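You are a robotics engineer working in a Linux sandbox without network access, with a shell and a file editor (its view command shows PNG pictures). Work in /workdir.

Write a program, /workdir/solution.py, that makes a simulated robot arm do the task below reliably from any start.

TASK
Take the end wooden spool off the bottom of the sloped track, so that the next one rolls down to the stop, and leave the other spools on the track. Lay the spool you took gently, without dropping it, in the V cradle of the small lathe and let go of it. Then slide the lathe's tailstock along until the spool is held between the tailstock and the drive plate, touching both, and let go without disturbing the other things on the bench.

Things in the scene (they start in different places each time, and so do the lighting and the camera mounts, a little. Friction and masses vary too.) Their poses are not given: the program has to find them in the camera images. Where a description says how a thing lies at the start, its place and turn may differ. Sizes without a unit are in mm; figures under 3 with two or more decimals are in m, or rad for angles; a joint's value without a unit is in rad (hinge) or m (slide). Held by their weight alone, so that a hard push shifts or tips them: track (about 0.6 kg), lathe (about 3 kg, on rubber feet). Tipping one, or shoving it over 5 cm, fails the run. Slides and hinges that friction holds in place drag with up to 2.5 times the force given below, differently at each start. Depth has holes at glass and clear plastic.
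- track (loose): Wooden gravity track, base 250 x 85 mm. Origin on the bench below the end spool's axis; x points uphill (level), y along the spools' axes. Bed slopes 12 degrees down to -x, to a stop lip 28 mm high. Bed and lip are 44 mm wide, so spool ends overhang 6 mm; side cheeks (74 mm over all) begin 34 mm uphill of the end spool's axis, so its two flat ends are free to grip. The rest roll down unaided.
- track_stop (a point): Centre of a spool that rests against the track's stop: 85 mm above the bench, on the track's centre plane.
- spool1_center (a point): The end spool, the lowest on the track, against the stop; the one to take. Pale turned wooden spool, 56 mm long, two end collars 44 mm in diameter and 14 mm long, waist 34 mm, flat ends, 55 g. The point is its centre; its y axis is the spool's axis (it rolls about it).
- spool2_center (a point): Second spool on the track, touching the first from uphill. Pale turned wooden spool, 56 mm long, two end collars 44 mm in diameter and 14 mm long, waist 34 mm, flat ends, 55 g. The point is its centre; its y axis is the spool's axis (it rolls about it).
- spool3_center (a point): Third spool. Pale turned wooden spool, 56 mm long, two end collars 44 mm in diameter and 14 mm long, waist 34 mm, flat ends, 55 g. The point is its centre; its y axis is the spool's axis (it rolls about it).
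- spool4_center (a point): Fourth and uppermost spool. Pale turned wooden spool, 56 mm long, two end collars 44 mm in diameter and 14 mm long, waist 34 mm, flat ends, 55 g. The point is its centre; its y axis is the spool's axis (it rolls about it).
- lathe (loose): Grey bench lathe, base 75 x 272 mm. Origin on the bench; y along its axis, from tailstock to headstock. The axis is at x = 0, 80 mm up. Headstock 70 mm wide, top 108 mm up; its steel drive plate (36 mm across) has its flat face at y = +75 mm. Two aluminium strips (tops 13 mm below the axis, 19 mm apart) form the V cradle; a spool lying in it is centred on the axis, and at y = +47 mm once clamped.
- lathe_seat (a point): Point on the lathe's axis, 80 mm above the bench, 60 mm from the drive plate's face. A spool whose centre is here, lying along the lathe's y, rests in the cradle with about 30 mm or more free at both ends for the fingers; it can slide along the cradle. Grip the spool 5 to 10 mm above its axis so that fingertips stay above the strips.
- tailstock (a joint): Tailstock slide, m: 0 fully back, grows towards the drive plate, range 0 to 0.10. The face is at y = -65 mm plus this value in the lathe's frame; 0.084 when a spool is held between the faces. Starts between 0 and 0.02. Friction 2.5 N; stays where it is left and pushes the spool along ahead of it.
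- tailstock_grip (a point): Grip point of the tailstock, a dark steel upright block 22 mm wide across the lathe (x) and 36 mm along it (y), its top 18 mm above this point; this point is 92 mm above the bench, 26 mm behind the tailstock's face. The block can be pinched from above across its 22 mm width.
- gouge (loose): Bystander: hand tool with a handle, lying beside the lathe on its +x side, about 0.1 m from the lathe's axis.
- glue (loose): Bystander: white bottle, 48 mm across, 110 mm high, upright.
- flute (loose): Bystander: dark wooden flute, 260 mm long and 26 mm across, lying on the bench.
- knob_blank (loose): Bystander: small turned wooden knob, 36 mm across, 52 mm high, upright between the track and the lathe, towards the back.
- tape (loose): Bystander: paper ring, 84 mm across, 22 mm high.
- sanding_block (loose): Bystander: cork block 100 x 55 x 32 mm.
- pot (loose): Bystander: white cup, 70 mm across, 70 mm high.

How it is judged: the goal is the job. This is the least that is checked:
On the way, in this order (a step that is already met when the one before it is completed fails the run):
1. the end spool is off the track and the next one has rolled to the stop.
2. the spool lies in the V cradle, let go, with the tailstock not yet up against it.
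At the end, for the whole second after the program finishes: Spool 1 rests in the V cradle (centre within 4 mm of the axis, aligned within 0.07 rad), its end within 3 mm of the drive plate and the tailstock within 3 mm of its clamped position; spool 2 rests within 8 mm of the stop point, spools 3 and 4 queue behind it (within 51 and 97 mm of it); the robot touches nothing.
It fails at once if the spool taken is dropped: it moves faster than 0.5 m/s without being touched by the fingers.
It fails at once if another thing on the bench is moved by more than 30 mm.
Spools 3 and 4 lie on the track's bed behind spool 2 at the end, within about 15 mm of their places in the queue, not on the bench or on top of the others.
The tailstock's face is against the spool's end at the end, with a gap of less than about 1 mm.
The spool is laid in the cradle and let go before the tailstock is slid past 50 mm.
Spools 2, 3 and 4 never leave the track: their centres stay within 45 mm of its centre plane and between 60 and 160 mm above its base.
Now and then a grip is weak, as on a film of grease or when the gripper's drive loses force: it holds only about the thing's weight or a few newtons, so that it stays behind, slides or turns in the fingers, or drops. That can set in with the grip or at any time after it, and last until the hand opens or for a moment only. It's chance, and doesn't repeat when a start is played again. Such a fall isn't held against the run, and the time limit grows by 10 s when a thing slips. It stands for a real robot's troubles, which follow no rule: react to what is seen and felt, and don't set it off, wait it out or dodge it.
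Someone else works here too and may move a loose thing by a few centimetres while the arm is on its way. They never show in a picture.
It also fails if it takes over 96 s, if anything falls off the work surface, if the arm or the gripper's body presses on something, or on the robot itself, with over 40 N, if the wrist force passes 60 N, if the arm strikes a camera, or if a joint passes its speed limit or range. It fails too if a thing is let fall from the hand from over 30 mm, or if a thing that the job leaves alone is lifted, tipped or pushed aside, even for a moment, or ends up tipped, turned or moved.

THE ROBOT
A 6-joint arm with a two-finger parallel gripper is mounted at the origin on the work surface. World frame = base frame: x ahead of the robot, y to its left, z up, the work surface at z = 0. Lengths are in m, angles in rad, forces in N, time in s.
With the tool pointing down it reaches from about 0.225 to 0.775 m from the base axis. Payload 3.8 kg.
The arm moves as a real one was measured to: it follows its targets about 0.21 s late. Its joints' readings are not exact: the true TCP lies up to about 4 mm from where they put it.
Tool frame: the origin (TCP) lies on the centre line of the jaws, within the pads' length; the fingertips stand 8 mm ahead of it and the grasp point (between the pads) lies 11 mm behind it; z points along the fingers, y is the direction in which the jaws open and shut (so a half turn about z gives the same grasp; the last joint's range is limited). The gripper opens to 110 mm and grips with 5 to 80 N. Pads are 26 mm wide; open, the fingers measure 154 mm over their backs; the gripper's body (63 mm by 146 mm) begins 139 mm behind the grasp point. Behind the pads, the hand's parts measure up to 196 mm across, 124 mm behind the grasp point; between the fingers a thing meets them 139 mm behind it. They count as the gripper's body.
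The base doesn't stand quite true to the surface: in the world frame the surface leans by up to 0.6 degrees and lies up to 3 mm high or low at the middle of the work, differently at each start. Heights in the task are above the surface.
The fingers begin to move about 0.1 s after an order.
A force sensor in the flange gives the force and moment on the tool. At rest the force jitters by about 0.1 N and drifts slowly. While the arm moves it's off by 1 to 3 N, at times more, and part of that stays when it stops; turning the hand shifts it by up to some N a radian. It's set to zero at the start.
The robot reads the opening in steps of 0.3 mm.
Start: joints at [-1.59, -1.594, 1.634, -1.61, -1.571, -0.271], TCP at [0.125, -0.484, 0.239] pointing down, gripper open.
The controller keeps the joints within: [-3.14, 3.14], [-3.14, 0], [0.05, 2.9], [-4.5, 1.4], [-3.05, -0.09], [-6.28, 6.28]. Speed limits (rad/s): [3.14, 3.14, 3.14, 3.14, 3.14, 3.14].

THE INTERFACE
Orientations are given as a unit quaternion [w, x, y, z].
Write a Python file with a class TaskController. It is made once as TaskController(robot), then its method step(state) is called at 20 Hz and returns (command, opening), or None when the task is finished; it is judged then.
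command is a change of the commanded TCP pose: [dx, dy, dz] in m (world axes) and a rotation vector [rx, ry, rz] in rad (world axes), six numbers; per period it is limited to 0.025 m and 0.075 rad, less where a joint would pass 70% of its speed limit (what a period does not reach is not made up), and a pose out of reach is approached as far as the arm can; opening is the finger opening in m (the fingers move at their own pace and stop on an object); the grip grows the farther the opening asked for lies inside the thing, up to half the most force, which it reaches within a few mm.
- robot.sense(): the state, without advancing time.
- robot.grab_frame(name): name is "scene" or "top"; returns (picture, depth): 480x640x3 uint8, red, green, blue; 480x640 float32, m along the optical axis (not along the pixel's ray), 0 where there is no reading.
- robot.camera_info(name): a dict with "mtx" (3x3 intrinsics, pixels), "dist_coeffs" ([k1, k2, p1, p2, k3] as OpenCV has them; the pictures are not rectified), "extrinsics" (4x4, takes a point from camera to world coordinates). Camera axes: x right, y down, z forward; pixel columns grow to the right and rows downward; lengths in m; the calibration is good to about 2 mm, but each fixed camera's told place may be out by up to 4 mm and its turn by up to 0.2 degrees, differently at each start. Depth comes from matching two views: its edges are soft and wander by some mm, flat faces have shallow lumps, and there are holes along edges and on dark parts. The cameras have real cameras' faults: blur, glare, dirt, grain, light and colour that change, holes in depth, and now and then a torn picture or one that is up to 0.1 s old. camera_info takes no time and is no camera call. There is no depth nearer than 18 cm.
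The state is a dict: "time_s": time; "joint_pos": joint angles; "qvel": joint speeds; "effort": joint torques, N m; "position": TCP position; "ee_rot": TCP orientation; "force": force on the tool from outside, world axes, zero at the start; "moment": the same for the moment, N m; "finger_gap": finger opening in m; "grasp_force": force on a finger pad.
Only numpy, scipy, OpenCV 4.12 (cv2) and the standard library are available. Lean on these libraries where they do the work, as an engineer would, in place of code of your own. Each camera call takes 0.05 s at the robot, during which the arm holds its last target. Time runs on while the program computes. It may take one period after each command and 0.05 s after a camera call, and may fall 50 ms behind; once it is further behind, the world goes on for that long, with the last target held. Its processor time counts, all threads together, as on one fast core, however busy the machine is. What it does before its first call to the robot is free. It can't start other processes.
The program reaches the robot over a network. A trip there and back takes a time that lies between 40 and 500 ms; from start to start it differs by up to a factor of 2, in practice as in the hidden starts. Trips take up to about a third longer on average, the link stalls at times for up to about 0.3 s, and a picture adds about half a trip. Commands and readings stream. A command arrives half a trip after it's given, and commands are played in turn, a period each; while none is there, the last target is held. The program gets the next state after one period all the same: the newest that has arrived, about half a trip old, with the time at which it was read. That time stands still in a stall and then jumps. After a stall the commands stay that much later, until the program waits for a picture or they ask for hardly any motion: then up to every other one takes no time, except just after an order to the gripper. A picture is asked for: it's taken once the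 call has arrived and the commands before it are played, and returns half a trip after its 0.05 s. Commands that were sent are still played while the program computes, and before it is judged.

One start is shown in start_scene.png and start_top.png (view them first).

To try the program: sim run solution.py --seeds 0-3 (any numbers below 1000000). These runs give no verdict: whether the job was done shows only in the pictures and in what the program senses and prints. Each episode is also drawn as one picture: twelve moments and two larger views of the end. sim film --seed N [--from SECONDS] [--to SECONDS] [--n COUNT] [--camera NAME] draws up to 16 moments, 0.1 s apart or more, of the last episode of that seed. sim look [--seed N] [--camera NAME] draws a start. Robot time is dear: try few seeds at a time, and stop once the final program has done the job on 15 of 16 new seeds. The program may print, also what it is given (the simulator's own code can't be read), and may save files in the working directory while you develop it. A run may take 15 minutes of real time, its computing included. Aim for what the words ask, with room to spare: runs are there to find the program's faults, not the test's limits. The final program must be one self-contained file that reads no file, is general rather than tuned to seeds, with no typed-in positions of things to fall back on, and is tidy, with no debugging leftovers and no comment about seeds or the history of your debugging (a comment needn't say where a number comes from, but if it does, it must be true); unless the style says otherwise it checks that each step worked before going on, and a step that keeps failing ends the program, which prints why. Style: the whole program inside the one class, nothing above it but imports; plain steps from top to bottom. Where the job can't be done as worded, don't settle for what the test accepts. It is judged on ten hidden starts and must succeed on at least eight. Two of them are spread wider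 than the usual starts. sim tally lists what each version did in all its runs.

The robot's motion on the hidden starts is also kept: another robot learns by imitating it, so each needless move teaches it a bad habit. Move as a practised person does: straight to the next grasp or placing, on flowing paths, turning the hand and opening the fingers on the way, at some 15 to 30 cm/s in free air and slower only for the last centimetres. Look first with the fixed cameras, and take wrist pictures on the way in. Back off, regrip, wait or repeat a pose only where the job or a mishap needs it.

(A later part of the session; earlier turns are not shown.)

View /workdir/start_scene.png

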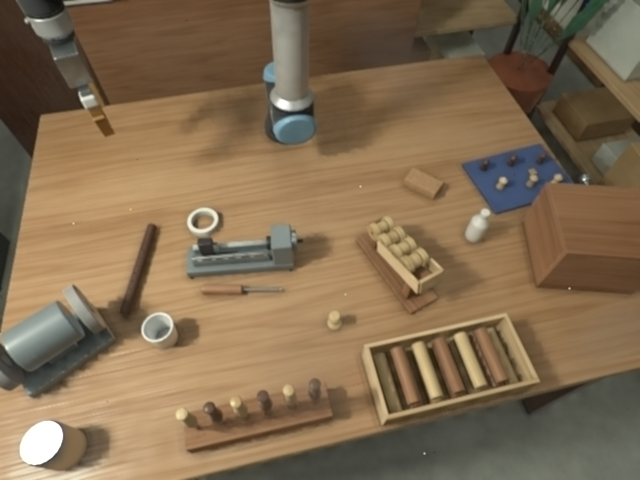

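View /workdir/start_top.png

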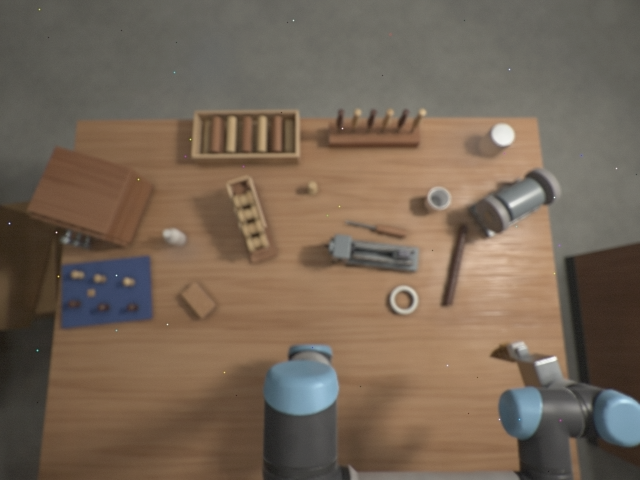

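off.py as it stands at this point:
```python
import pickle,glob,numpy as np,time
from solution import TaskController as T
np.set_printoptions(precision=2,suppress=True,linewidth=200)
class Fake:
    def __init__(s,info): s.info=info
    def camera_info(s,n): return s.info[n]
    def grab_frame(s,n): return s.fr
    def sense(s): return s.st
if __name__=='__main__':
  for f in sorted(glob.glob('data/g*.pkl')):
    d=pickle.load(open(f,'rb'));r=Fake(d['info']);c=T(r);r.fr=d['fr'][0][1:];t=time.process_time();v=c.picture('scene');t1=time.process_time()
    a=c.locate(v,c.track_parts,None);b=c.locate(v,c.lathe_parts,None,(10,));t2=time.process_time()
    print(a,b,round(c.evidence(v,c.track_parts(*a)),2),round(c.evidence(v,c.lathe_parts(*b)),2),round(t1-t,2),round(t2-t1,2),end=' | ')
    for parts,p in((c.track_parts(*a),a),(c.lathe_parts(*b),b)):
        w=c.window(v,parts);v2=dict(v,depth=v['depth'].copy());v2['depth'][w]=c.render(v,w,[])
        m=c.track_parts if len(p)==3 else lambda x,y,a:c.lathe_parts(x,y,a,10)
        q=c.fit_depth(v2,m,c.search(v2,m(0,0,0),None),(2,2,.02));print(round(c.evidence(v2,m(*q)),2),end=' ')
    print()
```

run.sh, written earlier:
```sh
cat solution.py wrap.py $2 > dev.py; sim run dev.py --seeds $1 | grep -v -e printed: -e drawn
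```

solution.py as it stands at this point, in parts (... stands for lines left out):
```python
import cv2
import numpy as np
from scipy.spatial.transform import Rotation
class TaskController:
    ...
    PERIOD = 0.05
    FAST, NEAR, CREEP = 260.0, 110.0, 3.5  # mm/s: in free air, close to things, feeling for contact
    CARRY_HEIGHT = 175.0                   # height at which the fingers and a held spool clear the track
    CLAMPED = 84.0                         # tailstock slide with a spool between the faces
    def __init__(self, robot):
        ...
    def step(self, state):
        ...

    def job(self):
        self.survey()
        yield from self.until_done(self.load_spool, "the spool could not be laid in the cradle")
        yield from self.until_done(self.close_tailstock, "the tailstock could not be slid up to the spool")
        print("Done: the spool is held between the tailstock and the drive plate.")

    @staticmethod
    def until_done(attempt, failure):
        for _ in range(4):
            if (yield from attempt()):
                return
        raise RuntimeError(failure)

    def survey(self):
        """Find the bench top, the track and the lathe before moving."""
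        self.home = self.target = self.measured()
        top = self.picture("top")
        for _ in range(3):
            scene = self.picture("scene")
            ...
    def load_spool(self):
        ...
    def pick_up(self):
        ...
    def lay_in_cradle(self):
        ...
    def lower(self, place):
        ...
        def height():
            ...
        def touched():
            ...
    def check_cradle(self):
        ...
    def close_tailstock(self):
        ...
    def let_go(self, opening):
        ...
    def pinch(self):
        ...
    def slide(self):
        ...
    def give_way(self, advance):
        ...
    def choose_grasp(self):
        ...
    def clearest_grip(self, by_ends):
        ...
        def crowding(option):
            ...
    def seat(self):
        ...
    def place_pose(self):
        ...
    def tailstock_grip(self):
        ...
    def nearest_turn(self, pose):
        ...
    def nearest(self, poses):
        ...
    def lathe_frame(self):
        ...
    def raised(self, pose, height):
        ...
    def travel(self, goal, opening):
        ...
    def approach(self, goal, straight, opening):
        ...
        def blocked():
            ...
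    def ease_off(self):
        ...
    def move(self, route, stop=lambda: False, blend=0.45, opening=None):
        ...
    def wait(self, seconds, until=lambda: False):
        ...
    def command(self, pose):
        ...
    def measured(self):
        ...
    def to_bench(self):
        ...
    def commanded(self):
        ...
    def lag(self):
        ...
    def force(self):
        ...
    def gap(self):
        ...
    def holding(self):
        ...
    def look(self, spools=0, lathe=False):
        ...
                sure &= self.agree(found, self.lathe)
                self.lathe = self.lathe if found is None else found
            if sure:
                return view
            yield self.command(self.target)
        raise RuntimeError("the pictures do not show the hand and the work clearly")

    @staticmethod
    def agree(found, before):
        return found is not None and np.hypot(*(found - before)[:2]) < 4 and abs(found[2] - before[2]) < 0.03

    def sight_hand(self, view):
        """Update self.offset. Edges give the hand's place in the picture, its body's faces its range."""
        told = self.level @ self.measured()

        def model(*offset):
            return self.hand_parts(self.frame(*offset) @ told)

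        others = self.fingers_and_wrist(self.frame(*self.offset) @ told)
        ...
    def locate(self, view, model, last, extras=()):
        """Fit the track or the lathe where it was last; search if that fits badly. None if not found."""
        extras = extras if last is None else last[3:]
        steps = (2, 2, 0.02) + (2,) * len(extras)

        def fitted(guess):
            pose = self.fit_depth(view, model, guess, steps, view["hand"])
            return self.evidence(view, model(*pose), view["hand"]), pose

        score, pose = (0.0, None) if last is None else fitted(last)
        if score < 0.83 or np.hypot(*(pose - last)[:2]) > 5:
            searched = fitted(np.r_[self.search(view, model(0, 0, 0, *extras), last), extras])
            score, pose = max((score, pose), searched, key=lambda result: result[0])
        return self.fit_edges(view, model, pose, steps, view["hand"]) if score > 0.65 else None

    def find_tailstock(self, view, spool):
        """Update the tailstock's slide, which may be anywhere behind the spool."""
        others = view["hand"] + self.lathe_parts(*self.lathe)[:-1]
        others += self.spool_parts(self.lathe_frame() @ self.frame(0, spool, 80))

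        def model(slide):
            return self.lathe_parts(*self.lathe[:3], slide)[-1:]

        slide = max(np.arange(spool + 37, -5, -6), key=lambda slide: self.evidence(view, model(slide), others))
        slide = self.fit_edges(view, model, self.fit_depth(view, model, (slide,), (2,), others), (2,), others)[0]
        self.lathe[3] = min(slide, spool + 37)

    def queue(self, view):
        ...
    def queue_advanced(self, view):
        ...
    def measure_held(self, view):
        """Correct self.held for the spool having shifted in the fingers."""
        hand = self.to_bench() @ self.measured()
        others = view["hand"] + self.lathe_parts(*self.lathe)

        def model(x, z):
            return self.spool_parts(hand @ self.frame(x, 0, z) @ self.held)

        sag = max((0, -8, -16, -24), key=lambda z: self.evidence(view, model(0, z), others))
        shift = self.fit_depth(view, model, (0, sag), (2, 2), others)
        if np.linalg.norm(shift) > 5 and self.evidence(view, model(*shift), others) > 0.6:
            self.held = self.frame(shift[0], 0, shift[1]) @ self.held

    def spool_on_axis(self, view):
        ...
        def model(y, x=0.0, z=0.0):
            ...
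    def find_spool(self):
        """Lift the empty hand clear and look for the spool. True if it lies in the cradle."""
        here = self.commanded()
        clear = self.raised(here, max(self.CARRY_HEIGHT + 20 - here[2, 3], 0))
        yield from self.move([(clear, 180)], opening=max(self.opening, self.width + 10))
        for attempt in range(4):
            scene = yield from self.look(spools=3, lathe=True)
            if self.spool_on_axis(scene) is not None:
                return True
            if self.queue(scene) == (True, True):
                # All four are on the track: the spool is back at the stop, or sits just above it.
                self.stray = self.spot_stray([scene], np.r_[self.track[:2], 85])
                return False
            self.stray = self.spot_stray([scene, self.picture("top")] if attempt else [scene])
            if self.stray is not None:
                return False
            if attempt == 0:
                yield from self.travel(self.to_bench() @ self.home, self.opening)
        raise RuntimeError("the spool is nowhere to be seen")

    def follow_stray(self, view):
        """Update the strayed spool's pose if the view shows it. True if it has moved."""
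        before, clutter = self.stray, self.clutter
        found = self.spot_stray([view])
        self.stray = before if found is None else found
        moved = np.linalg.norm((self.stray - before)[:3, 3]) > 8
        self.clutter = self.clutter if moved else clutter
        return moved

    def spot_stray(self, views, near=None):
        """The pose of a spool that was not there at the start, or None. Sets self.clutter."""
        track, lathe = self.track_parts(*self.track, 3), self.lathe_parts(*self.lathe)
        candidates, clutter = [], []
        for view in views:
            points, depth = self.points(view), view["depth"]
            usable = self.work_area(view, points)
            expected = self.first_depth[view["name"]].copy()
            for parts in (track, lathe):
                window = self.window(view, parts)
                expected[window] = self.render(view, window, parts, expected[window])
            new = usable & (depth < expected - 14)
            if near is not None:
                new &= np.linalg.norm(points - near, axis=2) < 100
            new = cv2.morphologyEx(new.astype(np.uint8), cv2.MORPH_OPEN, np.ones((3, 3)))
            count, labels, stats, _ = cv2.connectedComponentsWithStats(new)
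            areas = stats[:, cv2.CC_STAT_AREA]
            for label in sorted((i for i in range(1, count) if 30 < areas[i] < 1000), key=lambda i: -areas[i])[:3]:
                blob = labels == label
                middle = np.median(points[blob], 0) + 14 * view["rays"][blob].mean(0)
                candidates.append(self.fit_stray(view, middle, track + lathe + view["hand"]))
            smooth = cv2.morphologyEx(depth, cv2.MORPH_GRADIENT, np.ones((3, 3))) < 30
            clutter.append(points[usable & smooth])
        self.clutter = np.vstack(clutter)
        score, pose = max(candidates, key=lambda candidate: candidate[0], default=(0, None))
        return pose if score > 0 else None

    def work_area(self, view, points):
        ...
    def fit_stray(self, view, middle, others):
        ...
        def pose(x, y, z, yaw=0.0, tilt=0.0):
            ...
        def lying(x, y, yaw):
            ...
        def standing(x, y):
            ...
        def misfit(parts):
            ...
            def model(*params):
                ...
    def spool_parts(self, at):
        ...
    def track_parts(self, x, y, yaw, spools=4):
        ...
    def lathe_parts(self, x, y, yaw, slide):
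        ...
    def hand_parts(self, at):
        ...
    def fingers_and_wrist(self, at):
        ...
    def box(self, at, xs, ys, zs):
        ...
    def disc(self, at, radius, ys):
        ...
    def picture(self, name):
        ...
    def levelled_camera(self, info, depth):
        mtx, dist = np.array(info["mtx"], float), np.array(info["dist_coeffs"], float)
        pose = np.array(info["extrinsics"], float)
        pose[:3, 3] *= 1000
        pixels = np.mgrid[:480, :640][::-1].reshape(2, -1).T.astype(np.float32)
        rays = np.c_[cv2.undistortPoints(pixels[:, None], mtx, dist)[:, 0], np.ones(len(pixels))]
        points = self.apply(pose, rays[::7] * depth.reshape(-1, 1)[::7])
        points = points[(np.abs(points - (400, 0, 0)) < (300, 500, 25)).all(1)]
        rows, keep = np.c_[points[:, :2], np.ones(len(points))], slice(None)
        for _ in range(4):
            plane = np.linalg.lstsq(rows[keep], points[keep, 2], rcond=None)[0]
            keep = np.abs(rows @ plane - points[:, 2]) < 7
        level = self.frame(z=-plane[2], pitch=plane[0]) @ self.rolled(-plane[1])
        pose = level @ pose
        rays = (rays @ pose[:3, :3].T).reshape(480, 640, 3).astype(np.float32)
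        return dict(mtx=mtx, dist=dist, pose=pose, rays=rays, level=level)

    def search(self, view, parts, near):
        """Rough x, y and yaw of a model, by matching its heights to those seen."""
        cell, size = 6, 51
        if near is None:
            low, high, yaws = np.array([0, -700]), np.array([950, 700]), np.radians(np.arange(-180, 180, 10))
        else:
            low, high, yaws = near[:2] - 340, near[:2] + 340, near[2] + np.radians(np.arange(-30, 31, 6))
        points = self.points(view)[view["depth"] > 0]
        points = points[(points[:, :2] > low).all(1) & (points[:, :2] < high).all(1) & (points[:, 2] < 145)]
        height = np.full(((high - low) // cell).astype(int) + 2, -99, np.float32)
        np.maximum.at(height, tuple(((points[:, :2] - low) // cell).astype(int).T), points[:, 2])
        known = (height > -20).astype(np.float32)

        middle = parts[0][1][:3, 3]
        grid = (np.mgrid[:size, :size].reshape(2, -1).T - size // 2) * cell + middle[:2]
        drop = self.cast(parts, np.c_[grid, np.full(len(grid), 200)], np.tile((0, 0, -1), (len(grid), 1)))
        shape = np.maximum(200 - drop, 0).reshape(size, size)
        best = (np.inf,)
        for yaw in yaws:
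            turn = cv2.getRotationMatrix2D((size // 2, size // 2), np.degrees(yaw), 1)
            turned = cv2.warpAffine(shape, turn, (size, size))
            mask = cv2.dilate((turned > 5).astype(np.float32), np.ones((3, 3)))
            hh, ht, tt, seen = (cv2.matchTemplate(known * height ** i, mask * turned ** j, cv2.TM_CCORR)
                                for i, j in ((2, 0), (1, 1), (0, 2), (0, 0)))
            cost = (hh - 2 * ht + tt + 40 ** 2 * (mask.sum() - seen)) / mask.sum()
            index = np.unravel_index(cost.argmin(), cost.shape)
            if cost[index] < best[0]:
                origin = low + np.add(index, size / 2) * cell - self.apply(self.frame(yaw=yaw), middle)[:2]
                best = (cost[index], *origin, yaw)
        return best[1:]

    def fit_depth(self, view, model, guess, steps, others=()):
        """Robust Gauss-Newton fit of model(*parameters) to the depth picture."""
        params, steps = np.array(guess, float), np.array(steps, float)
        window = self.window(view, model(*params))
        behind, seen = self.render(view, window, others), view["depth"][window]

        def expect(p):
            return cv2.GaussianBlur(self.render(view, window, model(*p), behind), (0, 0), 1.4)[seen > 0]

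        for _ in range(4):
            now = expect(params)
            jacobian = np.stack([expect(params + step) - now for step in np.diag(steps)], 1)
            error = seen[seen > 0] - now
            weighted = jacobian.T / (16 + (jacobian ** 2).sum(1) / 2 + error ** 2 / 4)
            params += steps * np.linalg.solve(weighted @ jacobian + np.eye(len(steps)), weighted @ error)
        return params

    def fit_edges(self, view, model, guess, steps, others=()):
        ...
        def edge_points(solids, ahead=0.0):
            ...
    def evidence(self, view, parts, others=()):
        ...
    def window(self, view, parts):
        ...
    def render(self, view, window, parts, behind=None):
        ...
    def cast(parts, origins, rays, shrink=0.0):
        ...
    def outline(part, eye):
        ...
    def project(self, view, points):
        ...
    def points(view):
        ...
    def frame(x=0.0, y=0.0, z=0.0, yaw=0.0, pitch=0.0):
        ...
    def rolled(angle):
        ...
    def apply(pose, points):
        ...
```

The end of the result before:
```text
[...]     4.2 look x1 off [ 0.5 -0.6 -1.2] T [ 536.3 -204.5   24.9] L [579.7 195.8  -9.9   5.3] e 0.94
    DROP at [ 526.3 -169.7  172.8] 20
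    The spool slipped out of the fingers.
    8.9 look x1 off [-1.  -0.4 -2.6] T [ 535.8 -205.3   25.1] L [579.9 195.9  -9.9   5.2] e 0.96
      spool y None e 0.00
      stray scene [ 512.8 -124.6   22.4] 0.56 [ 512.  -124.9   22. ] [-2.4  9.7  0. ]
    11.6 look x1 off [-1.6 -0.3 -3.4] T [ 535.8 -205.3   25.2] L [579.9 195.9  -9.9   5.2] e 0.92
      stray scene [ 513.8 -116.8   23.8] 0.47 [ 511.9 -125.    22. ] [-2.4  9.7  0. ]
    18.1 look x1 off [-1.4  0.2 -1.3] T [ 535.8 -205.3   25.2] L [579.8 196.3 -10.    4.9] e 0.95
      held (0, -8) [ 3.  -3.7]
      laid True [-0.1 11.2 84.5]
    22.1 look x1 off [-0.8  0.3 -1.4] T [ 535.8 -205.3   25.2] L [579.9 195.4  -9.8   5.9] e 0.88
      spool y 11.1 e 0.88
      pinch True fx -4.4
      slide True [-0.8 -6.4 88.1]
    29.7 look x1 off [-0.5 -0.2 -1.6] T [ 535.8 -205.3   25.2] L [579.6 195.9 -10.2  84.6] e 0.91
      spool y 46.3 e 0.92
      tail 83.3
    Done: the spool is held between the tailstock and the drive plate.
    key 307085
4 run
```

```bash
cd /workdir; mkdir -p keep; cp data/r302899.pkl keep/flip.pkl; python3 - <<'E'
s=open('solution.py').read()
def sub(a,b,new):
    global s
    i=s.index(a);j=s.index(b,i);s=s[:i]+new+s[j:]
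sub("        score, pose = (0.0, None)","    def find_tailstock",'''        score, pose = (0.0, None) if last is None else fitted(last)
        if score < 0.8 or np.hypot(*(pose - last)[:2]) > 5:
            for guess in self.search(view, model(0, 0, 0, *extras), last):
                score, pose = max((score, pose), fitted(np.r_[guess, extras]), key=lambda result: result[0])
                if score > 0.87:
                    break
        if score < (0.82 if last is None else 0.7):
            return None
        return self.fit_edges(view, model, pose, steps, view["hand"])

''')
s=s.replace('''"""Rough x, y and yaw of a model, by matching its heights to those seen."""''','''"""Likely x, y and yaw of a model, best first, from matching its heights to those seen."""''')
s=s.replace("        best = (np.inf,)\n","        matches = []\n")
sub("            if cost[index] < best[0]:","    def fit_depth",'''            origin = low + np.add(index, size / 2) * cell - self.apply(self.frame(yaw=yaw), middle)[:2]
            matches.append((cost[index], *origin, yaw))
        return [match[1:] for match in sorted(matches)[:6 if near is None else 2]]

''')
s=s.replace('''        points = self.points(view)[view["depth"] > 0]
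''','''        points = self.points(view)[self.smooth(view)]
''')
s=s.replace('''            smooth = cv2.morphologyEx(depth, cv2.MORPH_GRADIENT, np.ones((3, 3))) < 30
            clutter.append(points[usable & smooth])''','''            clutter.append(points[usable & self.smooth(view)])''')
s=s.replace('''    @staticmethod
    def points(view):''','''    @staticmethod
    def smooth(view):
        """The pixels whose depth is not smeared across an edge."""
        return (view["depth"] > 0) & (cv2.morphologyEx(view["depth"], cv2.MORPH_GRADIENT, np.ones((3, 3))) < 30)

    @staticmethod
    def points(view):''')
s=s.replace('''                candidates.append(self.fit_stray(view, middle, track + lathe + view["hand"]))''','''                above = middle + [(0, 0, 100), (15, 15, 100), (-15, -15, 100), (15, -15, 100), (-15, 15, 100)]
                support = self.cast(track + lathe, above, np.tile((0, 0, -1), (5, 1))).min() - 100
                if min(middle[2], support) < 65:
                    candidates.append(self.fit_stray(view, middle, track + lathe + view["hand"]))''')
s=s.replace("return pose if score > 0 else None","return pose if score > 0.15 else None")
sub("        for attempt in range(4):\n            scene","    def follow_stray",'''        views = [(yield from self.look(spools=3, lathe=True))]
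        for attempt in range(3):
            if self.spool_on_axis(views[0]) is not None:
                return True
            if self.queue(views[0]) == (True, True):
                # All four are on the track: the spool is back at the stop, or sits just above it.
                self.stray = self.spot_stray(views, np.r_[self.track[:2], 85])
                return False
            self.stray = self.spot_stray(views)
            if self.stray is not None:
                return False
            if attempt == 0:
                yield from self.travel(self.to_bench() @ self.home, self.opening)
            yield from self.wait(0.5)
            views = [self.picture("scene"), self.picture("top")]
        raise RuntimeError("the spool is nowhere to be seen")

''')
s=s.replace("if np.linalg.norm(shift) > 5 and self","shifted = self.stray is not None or np.linalg.norm(shift) > 5\n        if shifted and self")
open('solution.py','w').write(s)
E
cat > off2.py <<'E'
from off import *
out=[]
for f in sorted(glob.glob('data/[gr]*.pkl'))+['keep/flip.pkl']:
    d=pickle.load(open(f,'rb'))
    frs=[p[1:3] for p in d['fr'] if p[0]=='scene'] if 'fr' in d else [d['pics'][1][1:3]] if d['pics'][1][0]=='scene' else []
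    for fr in frs:
        r=Fake(d['info']);c=T(r);r.fr=fr;v=c.picture('scene');s=f
        for m in (c.track_parts,lambda x,y,a:c.lathe_parts(x,y,a,10)):
            g=c.search(v,m(0,0,0),None);s+=' | '+' '.join('%4d:%.2f'%(np.degrees(q[2]),c.evidence(v,m(*c.fit_depth(v,m,q,(2,2,.02))))) for q in g[:5])
        print(s)
E
OMP_NUM_THREADS=1 python3 off2.py
```

```text
data/g0.pkl |   10:0.93 -170:0.71 -119:0.29  130:0.29   59:0.28 |    0:0.95  -10:0.95 -100:0.48   29:0.38  -80:0.40
data/g0.pkl |   10:0.93 -170:0.71 -119:0.31  130:0.32  119:0.32 |    0:0.93  -10:0.94   29:0.38  -90:0.50   20:0.46
data/g0.pkl |   10:0.93 -170:0.72  130:0.32   70:0.27 -110:0.31 |    0:0.94  -10:0.94  -80:0.42  -90:0.50  -59:0.18
data/g0.pkl |   10:0.93 -170:0.72 -110:0.30 -119:0.28   20:0.85 |    0:0.95  -10:0.95  -90:0.49   29:0.39  -80:0.42
data/g1.pkl |  -20:0.90  160:0.65  170:0.62  -10:0.82  -29:0.72 |   10:0.95    0:0.96 -119:0.23   40:0.34   29:0.42
data/g1.pkl |  -20:0.91  160:0.65  -10:0.66  -29:0.87  170:0.62 |   10:0.94    0:0.94   40:0.36  -10:0.55 -100:0.07
data/g1.pkl |  -20:0.89  160:0.65  -10:0.82  170:0.62  150:0.64 |   10:0.93    0:0.95 -119:0.22   40:0.33   29:0.42
data/g1.pkl |  -20:0.91  160:0.66  -10:0.82  170:0.62  -29:0.88 |   10:0.93    0:0.94   40:0.34  -10:0.55   29:0.42
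data/g289448.pkl |  -20:0.93  160:0.73  170:0.66 -100:0.30  140:0.33 |   10:0.96    0:0.93 -119:0.53   40:0.40  -10:0.49
data/g289448.pkl |  -20:0.94  170:0.67  140:0.30  -10:0.82  150:0.35 |   10:0.97   40:0.39    0:0.94 -110:0.48 -119:0.51
data/g298633.pkl |  -40:0.96  140:0.71  -50:0.94  130:0.74   80:0.16 |  -10:0.93   20:0.35   59:0.24   50:0.26   70:0.24
data/g298633.pkl |  -40:0.93  140:0.73  -50:0.93  130:0.75 -119:0.28 |  -10:0.92   20:0.36   59:0.24   50:0.25   70:0.24
data/g302899.pkl |  -20:0.90  160:0.66  150:0.67  -29:0.89 -110:0.35 |  -10:0.89  -20:0.92   59:0.29   20:0.34   70:0.26
data/g302899.pkl |  -20:0.91  150:0.66  -29:0.90  160:0.66  -40:0.62 |  -10:0.91  -20:0.93   59:0.30 -130:0.10   70:0.27
data/g305019.pkl |  -20:0.91  150:0.68  -29:0.88  160:0.72   59:0.27 |  -10:0.96   20:0.38  -80:0.17 -100:0.35   10:0.44
data/g305019.pkl |  160:0.74  -20:0.81  150:0.69  -29:0.90  -10:0.70 |  -10:0.95   20:0.37 -130:0.13 -100:0.38    0:0.94
data/g306531.pkl |  -10:0.94  170:0.72 -130:0.29 -110:0.32 -119:0.32 |  -10:0.95  -20:0.94 -110:0.20 -119:0.05  -80:0.44
data/g306531.pkl |  -10:0.93 -130:0.30 -119:0.31   59:0.30 -110:0.32 |  -10:0.92  -20:0.94 -110:0.22  -80:0.43 -119:0.06
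data/g307085.pkl |   20:0.93 -160:0.71   29:0.91 -150:0.73 -119:0.28 |  -10:0.95  -29:0.51   20:0.38    0:0.94  -20:0.92
data/g307085.pkl |   20:0.93   29:0.90 -160:0.71 -119:0.28 -150:0.74 |  -10:0.96  -29:0.52   20:0.40    0:0.72  -20:0.93
data/g312877.pkl |   20:0.94 -170:0.75 -160:0.75   10:0.93  130:0.30 |   10:0.94   20:0.80  -80:0.14 -130:0.21 -100:0.48
data/g312877.pkl |   20:0.92 -170:0.77  130:0.32   10:0.92  -80:0.30 |   10:0.94   20:0.83  -80:0.16 -130:0.22 -100:0.48
data/g330190.pkl |   10:0.90 -150:0.22  110:0.18   29:0.17  100:0.19 |    0:0.94  -10:0.95   59:0.31   20:0.47   40:0.29
data/g330190.pkl |   10:0.89 -170:0.70  110:0.18  100:0.16 -150:0.20 |    0:0.94  -10:0.96   20:0.46   59:0.29   29:0.33
data/g340641.pkl |  -10:0.94  170:0.70 -100:0.27  110:0.18  100:0.16 |   10:0.93   40:0.38   20:0.69 -150:0.15 -140:0.17
data/g340641.pkl |  -10:0.92  170:0.72  110:0.17 -100:0.28  119:0.16 |   10:0.93   29:0.45   20:0.69   40:0.37 -130:0.17
data/g342843.pkl |  -10:0.94  170:0.72  160:0.71  -20:0.87 -100:0.31 |    0:0.91  -10:0.92 -119:0.14   20:0.41 -110:0.10
data/g342843.pkl |  -10:0.92  160:0.73  170:0.72  -20:0.86 -100:0.31 |    0:0.93  -10:0.94 -119:0.12 -110:0.09   20:0.41
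data/r289448.pkl |  -20:0.93  160:0.72  170:0.69 -100:0.29  -29:0.37 |   10:0.96 -119:0.54 -110:0.50    0:0.95   40:0.39
data/r302899.pkl |  160:0.68  150:0.69  -20:0.90  -29:0.89  -10:0.62 |  -10:0.92  -20:0.93   59:0.29   70:0.26   20:0.34
data/r305019.pkl |  -20:0.92  160:0.73  150:0.69  -29:0.90 -119:0.25 |  -10:0.96   20:0.37    0:0.92  -29:0.52  -80:0.17
data/r305845.pkl |   10:0.91 -170:0.70  130:0.30 -100:0.29  -50:0.33 |    0:0.95  -10:0.95  -90:0.49   29:0.37 -160:0.07
data/r306531.pkl |  -10:0.94  170:0.75 -130:0.29 -119:0.31  140:0.34 |  -10:0.96  -20:0.96  -80:0.41 -110:0.20 -160:0.11
data/r307085.pkl |   29:0.91 -160:0.70   20:0.92 -150:0.73 -119:0.28 |  -10:0.94  -29:0.51   20:0.38    0:0.92   59:0.23
data/r311704.pkl |  -20:0.90  160:0.64  -29:0.72  -10:0.69  170:0.62 |   10:0.91    0:0.92   40:0.36   29:0.42  -10:0.53
data/r312877.pkl |   20:0.93 -170:0.75   10:0.93 -160:0.76  100:0.32 |   10:0.96   20:0.69  -80:0.17 -100:0.48   50:0.35
data/r330190.pkl |   10:0.92 -170:0.70 -180:0.71 -150:0.21 -119:0.27 |    0:0.95  -10:0.95   20:0.46   59:0.31  -50:0.10
data/r340641.pkl |  -10:0.91  170:0.70 -100:0.28  110:0.18  119:0.17 |   10:0.94   20:0.69  -10:0.48   40:0.38 -140:0.15
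data/r342843.pkl |  -10:0.90  160:0.72  -20:0.65  170:0.74   80:0.16 |    0:0.91  -10:0.92 -119:0.12   20:0.41 -110:0.09
keep/flip.pkl |  160:0.68  150:0.69  -20:0.90  -29:0.89  -10:0.62 |  -10:0.92  -20:0.93   59:0.29   70:0.26   20:0.34
```

```bash
cd /workdir; python3 - <<'E'
s=open('solution.py').read()
s=s.replace('''        for _ in range(4):
            now = expect(params)''','''        for _ in range(10):
            now = expect(params)''')
s=s.replace('''            params += steps * np.linalg.solve(weighted @ jacobian + np.eye(len(steps)), weighted @ error)
''','''            change = np.linalg.solve(weighted @ jacobian + np.eye(len(steps)), weighted @ error)
            params += steps * change
            if np.abs(change).max() < 0.15:
                break
''')
open('solution.py','w').write(s)
E
cat > mix.py <<'E'

B2=TaskController
class TaskController(B2):
    n=0;m=0
    def survey(s):
        super().survey();g=np.random.default_rng(s.key);a,b=g.uniform(0,6.3,2)
        print('true',s.track*[1,1,57.3],s.lathe*[1,1,57.3,1])
        s.track=s.track+[45*np.cos(a),45*np.sin(a),g.uniform(-.2,.2)];s.lathe=s.lathe+[45*np.cos(b),45*np.sin(b),g.uniform(-.2,.2),0]
        s.t1=g.integers(3,22)
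    def step(s,st):
        r=super().step(st)
        if r is None: return r
        if 'slide' in s.tag or s.m: s.m+=1
        if s.m==s.t1:print('TAIL SLIP',s.m)
        if s.t1<=s.m and 'slide' in s.tag and s.m<s.t1+[100,3][s.key%2]: return r[0],.0222
        return r
E
bash run.sh 20-23 mix.py; sed -i 's/t0={.*/t0=14+s.key%40/' drop.py; bash run.sh 24-29 drop.py
```

```text
seed 20: ran (35.23 s, 1.27 s of it while the program computed)
  peaks (forces smoothed over 0.04 s; joint_speed as a share of its limit): {'wrist_N': 15.86, 'joint_speed': 0.36}
    true [ 468.7 -154.9   26.8] [475.5 100.7  13.4   4.1]
    5.3 look x2 off [-0.3 -3.  -1.8] T [ 468.6 -154.9   26.8] L [449.6 137.5  16.    4.1] e 0.94
    11.5 look x2 off [-0.7 -2.7 -2.2] T [ 467.6 -155.4   26.8] L [474.5 101.7  13.5   2.9] e 0.95
      held (0, 0) [-0.7 -0.9]
      laid True [-0.1 10.7 80.5]
    17.7 look x1 off [ 0.3 -2.6 -0.7] T [ 467.6 -155.4   26.8] L [477.1 101.   13.2   3.7] e 0.88
      spool y 10.7 e 0.86
      pinch True fx 3.0
    TAIL SLIP 20
      slide False [-0.6 -4.  88. ]
    27.0 look x1 off [ 0.7 -3.  -1.1] T [ 467.6 -155.4   26.8] L [475.6 101.7  13.4  84.6] e 0.91
      spool y 46.2 e 0.93
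      tail 83.2
    27.5 look x1 off [ 0.8 -2.9 -1.1] T [ 467.6 -155.4   26.8] L [476.  101.7  13.1  85.1] e 0.91
      spool y 46.2 e 0.92
      tail 83.2
    The tailstock is not yet known to be up against the spool.
      pinch True fx 2.5
      slide True [ 0.8 -7.3 87.9]
    33.8 look x1 off [ 1.7 -3.4 -0.2] T [ 467.6 -155.4   26.8] L [475.4 102.5  13.4  84.8] e 0.90
      spool y 46.3 e 0.91
      tail 83.3
    Done: the spool is held between the tailstock and the drive plate.
    key 320363
seed 21: ran (39.24 s, 1.18 s of it while the program computed)
  peaks (forces smoothed over 0.04 s; joint_speed as a share of its limit): {'wrist_N': 15.18, 'joint_speed': 0.36}
    true [481.7 268.8   0. ] [ 481.4 -119.4  -11.2    2.1]
    6.1 look x2 off [-2.6  0.8  1.3] T [481.7 268.6   0.1] L [499.6 -78.3 -17.7   2.1] e 0.92
    12.5 look x2 off [-2.4  1.2  0.5] T [480.8 269.3  -0.1] L [ 481.6 -119.3  -11.3    1.7] e 0.93
      held (0, 0) [-1.7 -3.4]
      laid True [ 0.2 10.4 80.4]
    18.9 look x1 off [-3.7  0.5 -1.7] T [480.8 269.3  -0.1] L [ 482.  -119.4  -11.5    1.7] e 0.87
      spool y 9.4 e 0.90
      pinch True fx -5.6
    TAIL SLIP 3
      slide False [-0.8 -2.6 87.2]
    27.9 look x1 off [-2.3  0.3  0.4] T [480.8 269.3  -0.1] L [ 481.7 -119.4  -11.4  121.3] e 0.85
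      spool y 40.0 e 0.88
      tail 2.5
    28.4 look x1 off [-2.   0.3  1. ] T [480.8 269.3  -0.1] L [ 481.6 -119.4  -11.4    2.5] e 0.88
      spool y 39.8 e 0.91
      tail 2.6
    The tailstock is not yet known to be up against the spool.
      pinch True fx 6.6
      slide True [ 0.6 -5.6 87.7]
    37.8 look x1 off [-3.5  0.5 -0.7] T [480.8 269.3  -0.1] L [ 481.8 -119.6  -11.5   85.2] e 0.88
      spool y 46.2 e 0.90
      tail 83.2
    Done: the spool is held between the tailstock and the drive plate.
    key 338254
seed 22: ran (38.08 s, 1.02 s of it while the program computed)
  peaks (forces smoothed over 0.04 s; joint_speed as a share of its limit): {'wrist_N': 18.26, 'joint_speed': 0.35}
    true [ 420.  -191.3    2. ] [405.4 227.6   9.5   9.6]
    4.6 look x2 off [-2.3  2.7  3. ] T [ 419.8 -191.4    2. ] L [448.4 240.8   9.8   9.6] e 0.94
    11.4 look x2 off [-2.   0.6  1.8] T [ 419.1 -191.4    2. ] L [405.6 227.3  10.    9.3] e 0.93
      held (0, 0) [ 0.2 -0.7]
      laid True [-0.1 12.3 80.1]
    17.8 look x1 off [-2.2  2.2  1.3] T [ 419.1 -191.4    2. ] L [406.3 227.2   9.2   9.8] e 0.89
      spool y 10.3 e 0.83
      pinch True fx -4.0
    TAIL SLIP 3
      slide False [-0.5 -3.1 87.1]
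    26.9 look x1 off [-1.1  1.8  1.1] T [ 419.1 -191.4    2. ] L [405.6 226.7   9.3 114.5] e 0.88
      spool y 37.4 e 0.88
      tail 11.7
    27.4 look x1 off [-1.7  2.   0.7] T [ 419.1 -191.4    2. ] L [405.9 226.9   9.4  11.2] e 0.90
      spool y 37.0 e 0.88
      tail 11.8
    The tailstock is not yet known to be up against the spool.
      pinch True fx 0.8
      slide True [-0.4 -5.4 87.9]
    36.6 look x1 off [-1.2  1.8  0.9] T [ 419.1 -191.4    2. ] L [405.8 226.7   8.9  87.1] e 0.91
      spool y 46.9 e 0.92
      tail 83.9
    Done: the spool is held between the tailstock and the drive plate.
    key 306184
seed 23: ran (36.73 s, 1.19 s of it while the program computed)
  peaks (forces smoothed over 0.04 s; joint_speed as a share of its limit): {'wrist_N': 15.41, 'joint_speed': 0.38}
    true [534.  179.3   2.5] [ 515.2 -250.9   -8.2    7.5]
    5.5 look x2 off [-0.8 -0.8  1.5] T [533.8 179.3   2.6] L [ 472.4 -264.9  -17.4    7.5] e 0.94
    11.7 look x2 off [-1.1  0.6  0.4] T [533.  179.4   2.5] L [ 515.2 -251.3   -8.2    7.8] e 0.96
      held (0, 0) [-0.2  0.4]
      laid True [-0.1 12.  80.3]
    18.1 look x1 off [-0.1  1.2  1.1] T [533.  179.4   2.5] L [ 515.6 -250.9   -8.3    7.2] e 0.88
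      spool y 12.3 e 0.92
      pinch True fx 1.8
    TAIL SLIP 8
      slide False [ 0.2 -2.3 86.9]
    26.5 look x1 off [-0.6  0.5 -0.3] T [533.  179.4   2.5] L [ 515.8 -250.6   -8.4  122. ] e 0.88
      spool y 39.9 e 0.78
      tail 20.6
    26.9 look x1 off [-0.3  0.7  0.4] T [533.  179.4   2.5] L [ 515.7 -250.6   -8.5   20.4] e 0.89
      spool y 39.6 e 0.91
      tail 20.4
    The tailstock is not yet known to be up against the spool.
      pinch True fx 1.9
      slide True [-0.2 -5.5 87.8]
    35.2 look x1 off [-0.8  0.7 -0.3] T [533.  179.4   2.5] L [ 515.6 -250.8   -8.7   85.1] e 0.88
      spool y 45.2 e 0.94
      tail 82.2
    Done: the spool is held between the tailstock and the drive plate.
    key 313650
4 run
seed 24: ran (31.67 s, 1.06 s of it while the program computed)
  peaks (forces smoothed over 0.04 s; joint_speed as a share of its limit): {'wrist_N': 15.35, 'joint_speed': 0.47}
    4.0 look x1 off [-5.2  0.4 -5.9] T [ 466.6 -127.8   23.4] L [444.5 126.6 -11.8  17. ] e 0.91
    DROP at [449.6 -79.5 173. ] 21
    The spool slipped out of the fingers.
    8.8 look x1 off [-4.7  0.6 -5.9] T [ 465.9 -128.2   23.5] L [444.5 126.6 -11.8  17. ] e 0.95
      spool y None e 0.02
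      stray scene [343.5 -79.7  17.6] 0.51 [345.7 -81.6  22. ] [-2.5  9.7  0. ]
    11.0 look x1 off [-3.9  0.9 -4. ] T [ 465.9 -128.2   23.5] L [444.5 126.6 -11.8  17. ] e 0.93
      stray scene [340.9 -83.1  18.1] 0.52 [343.7 -82.   22. ] [ 2.4 -9.7  0. ]
    16.8 look x1 off [-4.7  0.2 -4.8] T [ 465.9 -128.2   23.5] L [444.8 126.8 -12.   16.7] e 0.95
      held (0, -8) [-2.8  0.3]
      laid True [-0.1 14.2 81.6]
    22.3 look x1 off [-3.   0.5 -4. ] T [ 465.9 -128.2   23.5] L [445.4 126.6 -12.1  16.8] e 0.88
      spool y 13.0 e 0.92
      pinch True fx 9.1
      slide True [ 1.1 -6.2 88.4]
    30.2 look x1 off [-3.9  0.6 -5.2] T [ 465.9 -128.2   23.5] L [444.7 126.5 -12.7  85. ] e 0.88
      spool y 46.9 e 0.88
      tail 83.9
    Done: the spool is held between the tailstock and the drive plate.
    key 310687
seed 25: ran (24.35 s, 0.72 s of it while the program computed)
  peaks (forces smoothed over 0.04 s; joint_speed as a share of its limit): {'wrist_N': 11.23, 'joint_speed': 0.39}
    5.0 look x1 off [ 0.6 -3.6  0.5] T [420.7  51.6  -8.1] L [ 372.  -277.     7.2    4.6] e 0.91
    DROP at [ 371.3 -258.5  164.9] 42
    10.6 look x1 off [ 0.8 -0.8  1.3] T [419.5  52.   -8.4] L [ 372.2 -276.5    7.7    4.1] e 0.89
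      held (0, -24) [  9.7 -26.8]
      laid False [  0.4  13.4 142.9]
    The spool slipped out of the fingers.
    12.3 look x1 off [-0.1 -1.2  0. ] T [419.4  52.   -8.3] L [ 372.1 -276.5    7.7    4. ] e 0.89
      spool y 0.7 e 0.81
    14.8 look x1 off [-0.3 -0.   0.9] T [419.4  52.   -8.3] L [ 372.2 -276.6    7.6    3.9] e 0.88
      spool y 0.8 e 0.91
      pinch True fx 7.5
      slide True [ 1.  -6.9 87.9]
    22.9 look x1 off [ 1.5 -1.   0.9] T [419.4  52.   -8.3] L [ 371.6 -276.2    6.8   90.5] e 0.90
      spool y 46.3 e 0.86
      tail 83.3
    Done: the spool is held between the tailstock and the drive plate.
    key 313108
seed 26: ran (32.88 s, 1.05 s of it while the program computed)
  peaks (forces smoothed over 0.04 s; joint_speed as a share of its limit): {'wrist_N': 10.43, 'joint_speed': 0.44}
    4.9 look x1 off [-0.1  1.9 -1.2] T [471.2 205.3  20.9] L [ 456.5 -276.1   -9.6   19.2] e 0.93
    DROP at [ 458.9 -255.5  163.3] 53
    10.4 look x1 off [ 0.7  4.7 -1.7] T [470.1 205.9  20.5] L [ 457.  -276.2   -9.8   19.5] e 0.91
      held (0, -24) [ 16.3 -50.2]
      laid False [ -0.2  17.7 141.7]
    The spool slipped out of the fingers.
    11.9 look x1 off [ 0.2  4.2 -2.5] T [470.  206.2  20.4] L [ 456.9 -276.3   -9.7   19.4] e 0.90
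      spool y None e 0.16
      stray scene [ 441.5 -277.3   84.4] 0.62 [ 443.5 -276.    85.3] [ 6.5  7.2 -2.3]
    13.3 look x1 off [-1.9  3.  -1.7] T [470.1 205.9  20.6] L [ 456.9 -276.3   -9.7   19.4] e 0.92
      stray scene [ 441.2 -279.1   85.5] 0.56 [ 444.4 -276.1   86.5] [ 6.4  7.4 -2.3]
    18.3 look x1 off [ 1.4  4.8 -0.3] T [470.1 205.9  20.5] L [ 456.6 -276.2   -9.7   19.3] e 0.94
      held (0, 0) [ 1.5 -2.5]
      laid True [ 0.2 14.8 81.6]
    23.6 look x1 off [ 0.6  4.8 -2.9] T [470.1 205.9  20.5] L [ 457.2 -276.5   -9.8   19.9] e 0.88
      spool y 14.3 e 0.91
      pinch True fx -0.9
      slide True [-0.4 -5.1 87.7]
    31.4 look x1 off [ 0.4  3.8 -3.7] T [470.1 205.9  20.5] L [ 456.8 -276.4  -10.    85.3] e 0.90
      spool y 45.1 e 0.96
      tail 82.1
    Done: the spool is held between the tailstock and the drive plate.
    key 335839
seed 27: ran (20.24 s, 0.54 s of it while the program computed)
  peaks (forces smoothed over 0.04 s; joint_speed as a share of its limit): {'wrist_N': 1.75, 'joint_speed': 0.28}
    4.2 look x1 off [0.7 3.5 0.8] T [ 495.3 -143.7  -27.5] L [430.2 202.8  -8.5  18.9] e 0.93
    DROP at [433.9 206.  167.2] 44
    9.8 look x1 off [ 2.2  0.  -0.5] T [ 494.6 -143.2  -27.4] L [430.2 202.7  -8.5  19. ] e 0.95
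      held (0, -8) [-4.8  7.8]
      laid False [  2.1  11.6 140.8]
    The spool slipped out of the fingers.
    11.4 look x1 off [ 1.5  0.9 -2.6] T [ 494.7 -143.2  -27.4] L [430.2 202.7  -8.4  18.8] e 0.94
      spool y None e 0.00
      spool y None e 0.00
      spool y None e 0.00
    Stopped: the spool is nowhere to be seen
    key 296150
seed 28: ran (17.17 s, 0.45 s of it while the program computed)
  peaks (forces smoothed over 0.04 s; joint_speed as a share of its limit): {'wrist_N': 2.39, 'joint_speed': 0.29}
    4.9 look x1 off [-5.3  3.4 -6.3] T [452.7 124.7  -7.5] L [ 419.1 -144.6   12.7   21.1] e 0.89
    DROP at [438.9 125.7 152.4] 14
    The spool slipped out of the fingers.
    9.4 look x1 off [-3.5  3.3 -5.5] T [451.8 124.8  -7.6] L [ 419.  -144.5   12.8   20.9] e 0.96
      spool y None e 0.01
      spool y None e 0.00
      spool y None e 0.00
    Stopped: the spool is nowhere to be seen
    key 321360
seed 29: ran (35.97 s, 0.93 s of it while the program computed)
  peaks (forces smoothed over 0.04 s; joint_speed as a share of its limit): {'wrist_N': 21.55, 'joint_speed': 0.37}
    5.5 look x1 off [ 4.4 -4.7 -1.3] T [386.5 303.4 -12.2] L [ 425.6 -157.7   -3.5    5.2] e 0.91
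    DROP at [392.2 123.2 173. ] 31
    The spool slipped out of the fingers.
    11.3 look x1 off [ 5.5 -2.7 -0.1] T [385.8 303.9 -12.3] L [ 425.6 -157.8   -3.4    5.4] e 0.94
      spool y None e 0.03
      stray scene [404.1 105.1  20.5] 0.6 [407.2 103.9  22. ] [-2.1 -9.8  0. ]
    13.8 look x1 off [ 4.3 -3.4 -0.7] T [385.7 304.  -12.4] L [ 425.6 -157.8   -3.4    5.4] e 0.92
      stray scene [405.3 104.9  21.3] 0.62 [404.1 103.4  22. ] [-1.4 -9.9  0. ]
    19.8 look x1 off [ 5.1 -1.4  1.6] T [385.8 303.8 -12.3] L [ 425.9 -157.3   -3.7    4.9] e 0.95
      held (0, 0) [-1.  -4.1]
      laid True [-0.1 11.2 79.1]
    26.4 look x1 off [ 3.9 -0.7 -0.5] T [385.8 303.8 -12.3] L [ 426.2 -157.4   -3.9    4.4] e 0.89
      spool y 11.2 e 0.91
      pinch True fx -4.2
      slide True [-1.3 -5.9 87.8]
    34.5 look x1 off [ 4.1 -1.7 -1.5] T [385.8 303.8 -12.3] L [ 426.2 -157.8   -4.1   90.3] e 0.90
      spool y 46.8 e 0.89
      tail 83.8
    Done: the spool is held between the tailstock and the drive plate.
    key 329977
6 run
```

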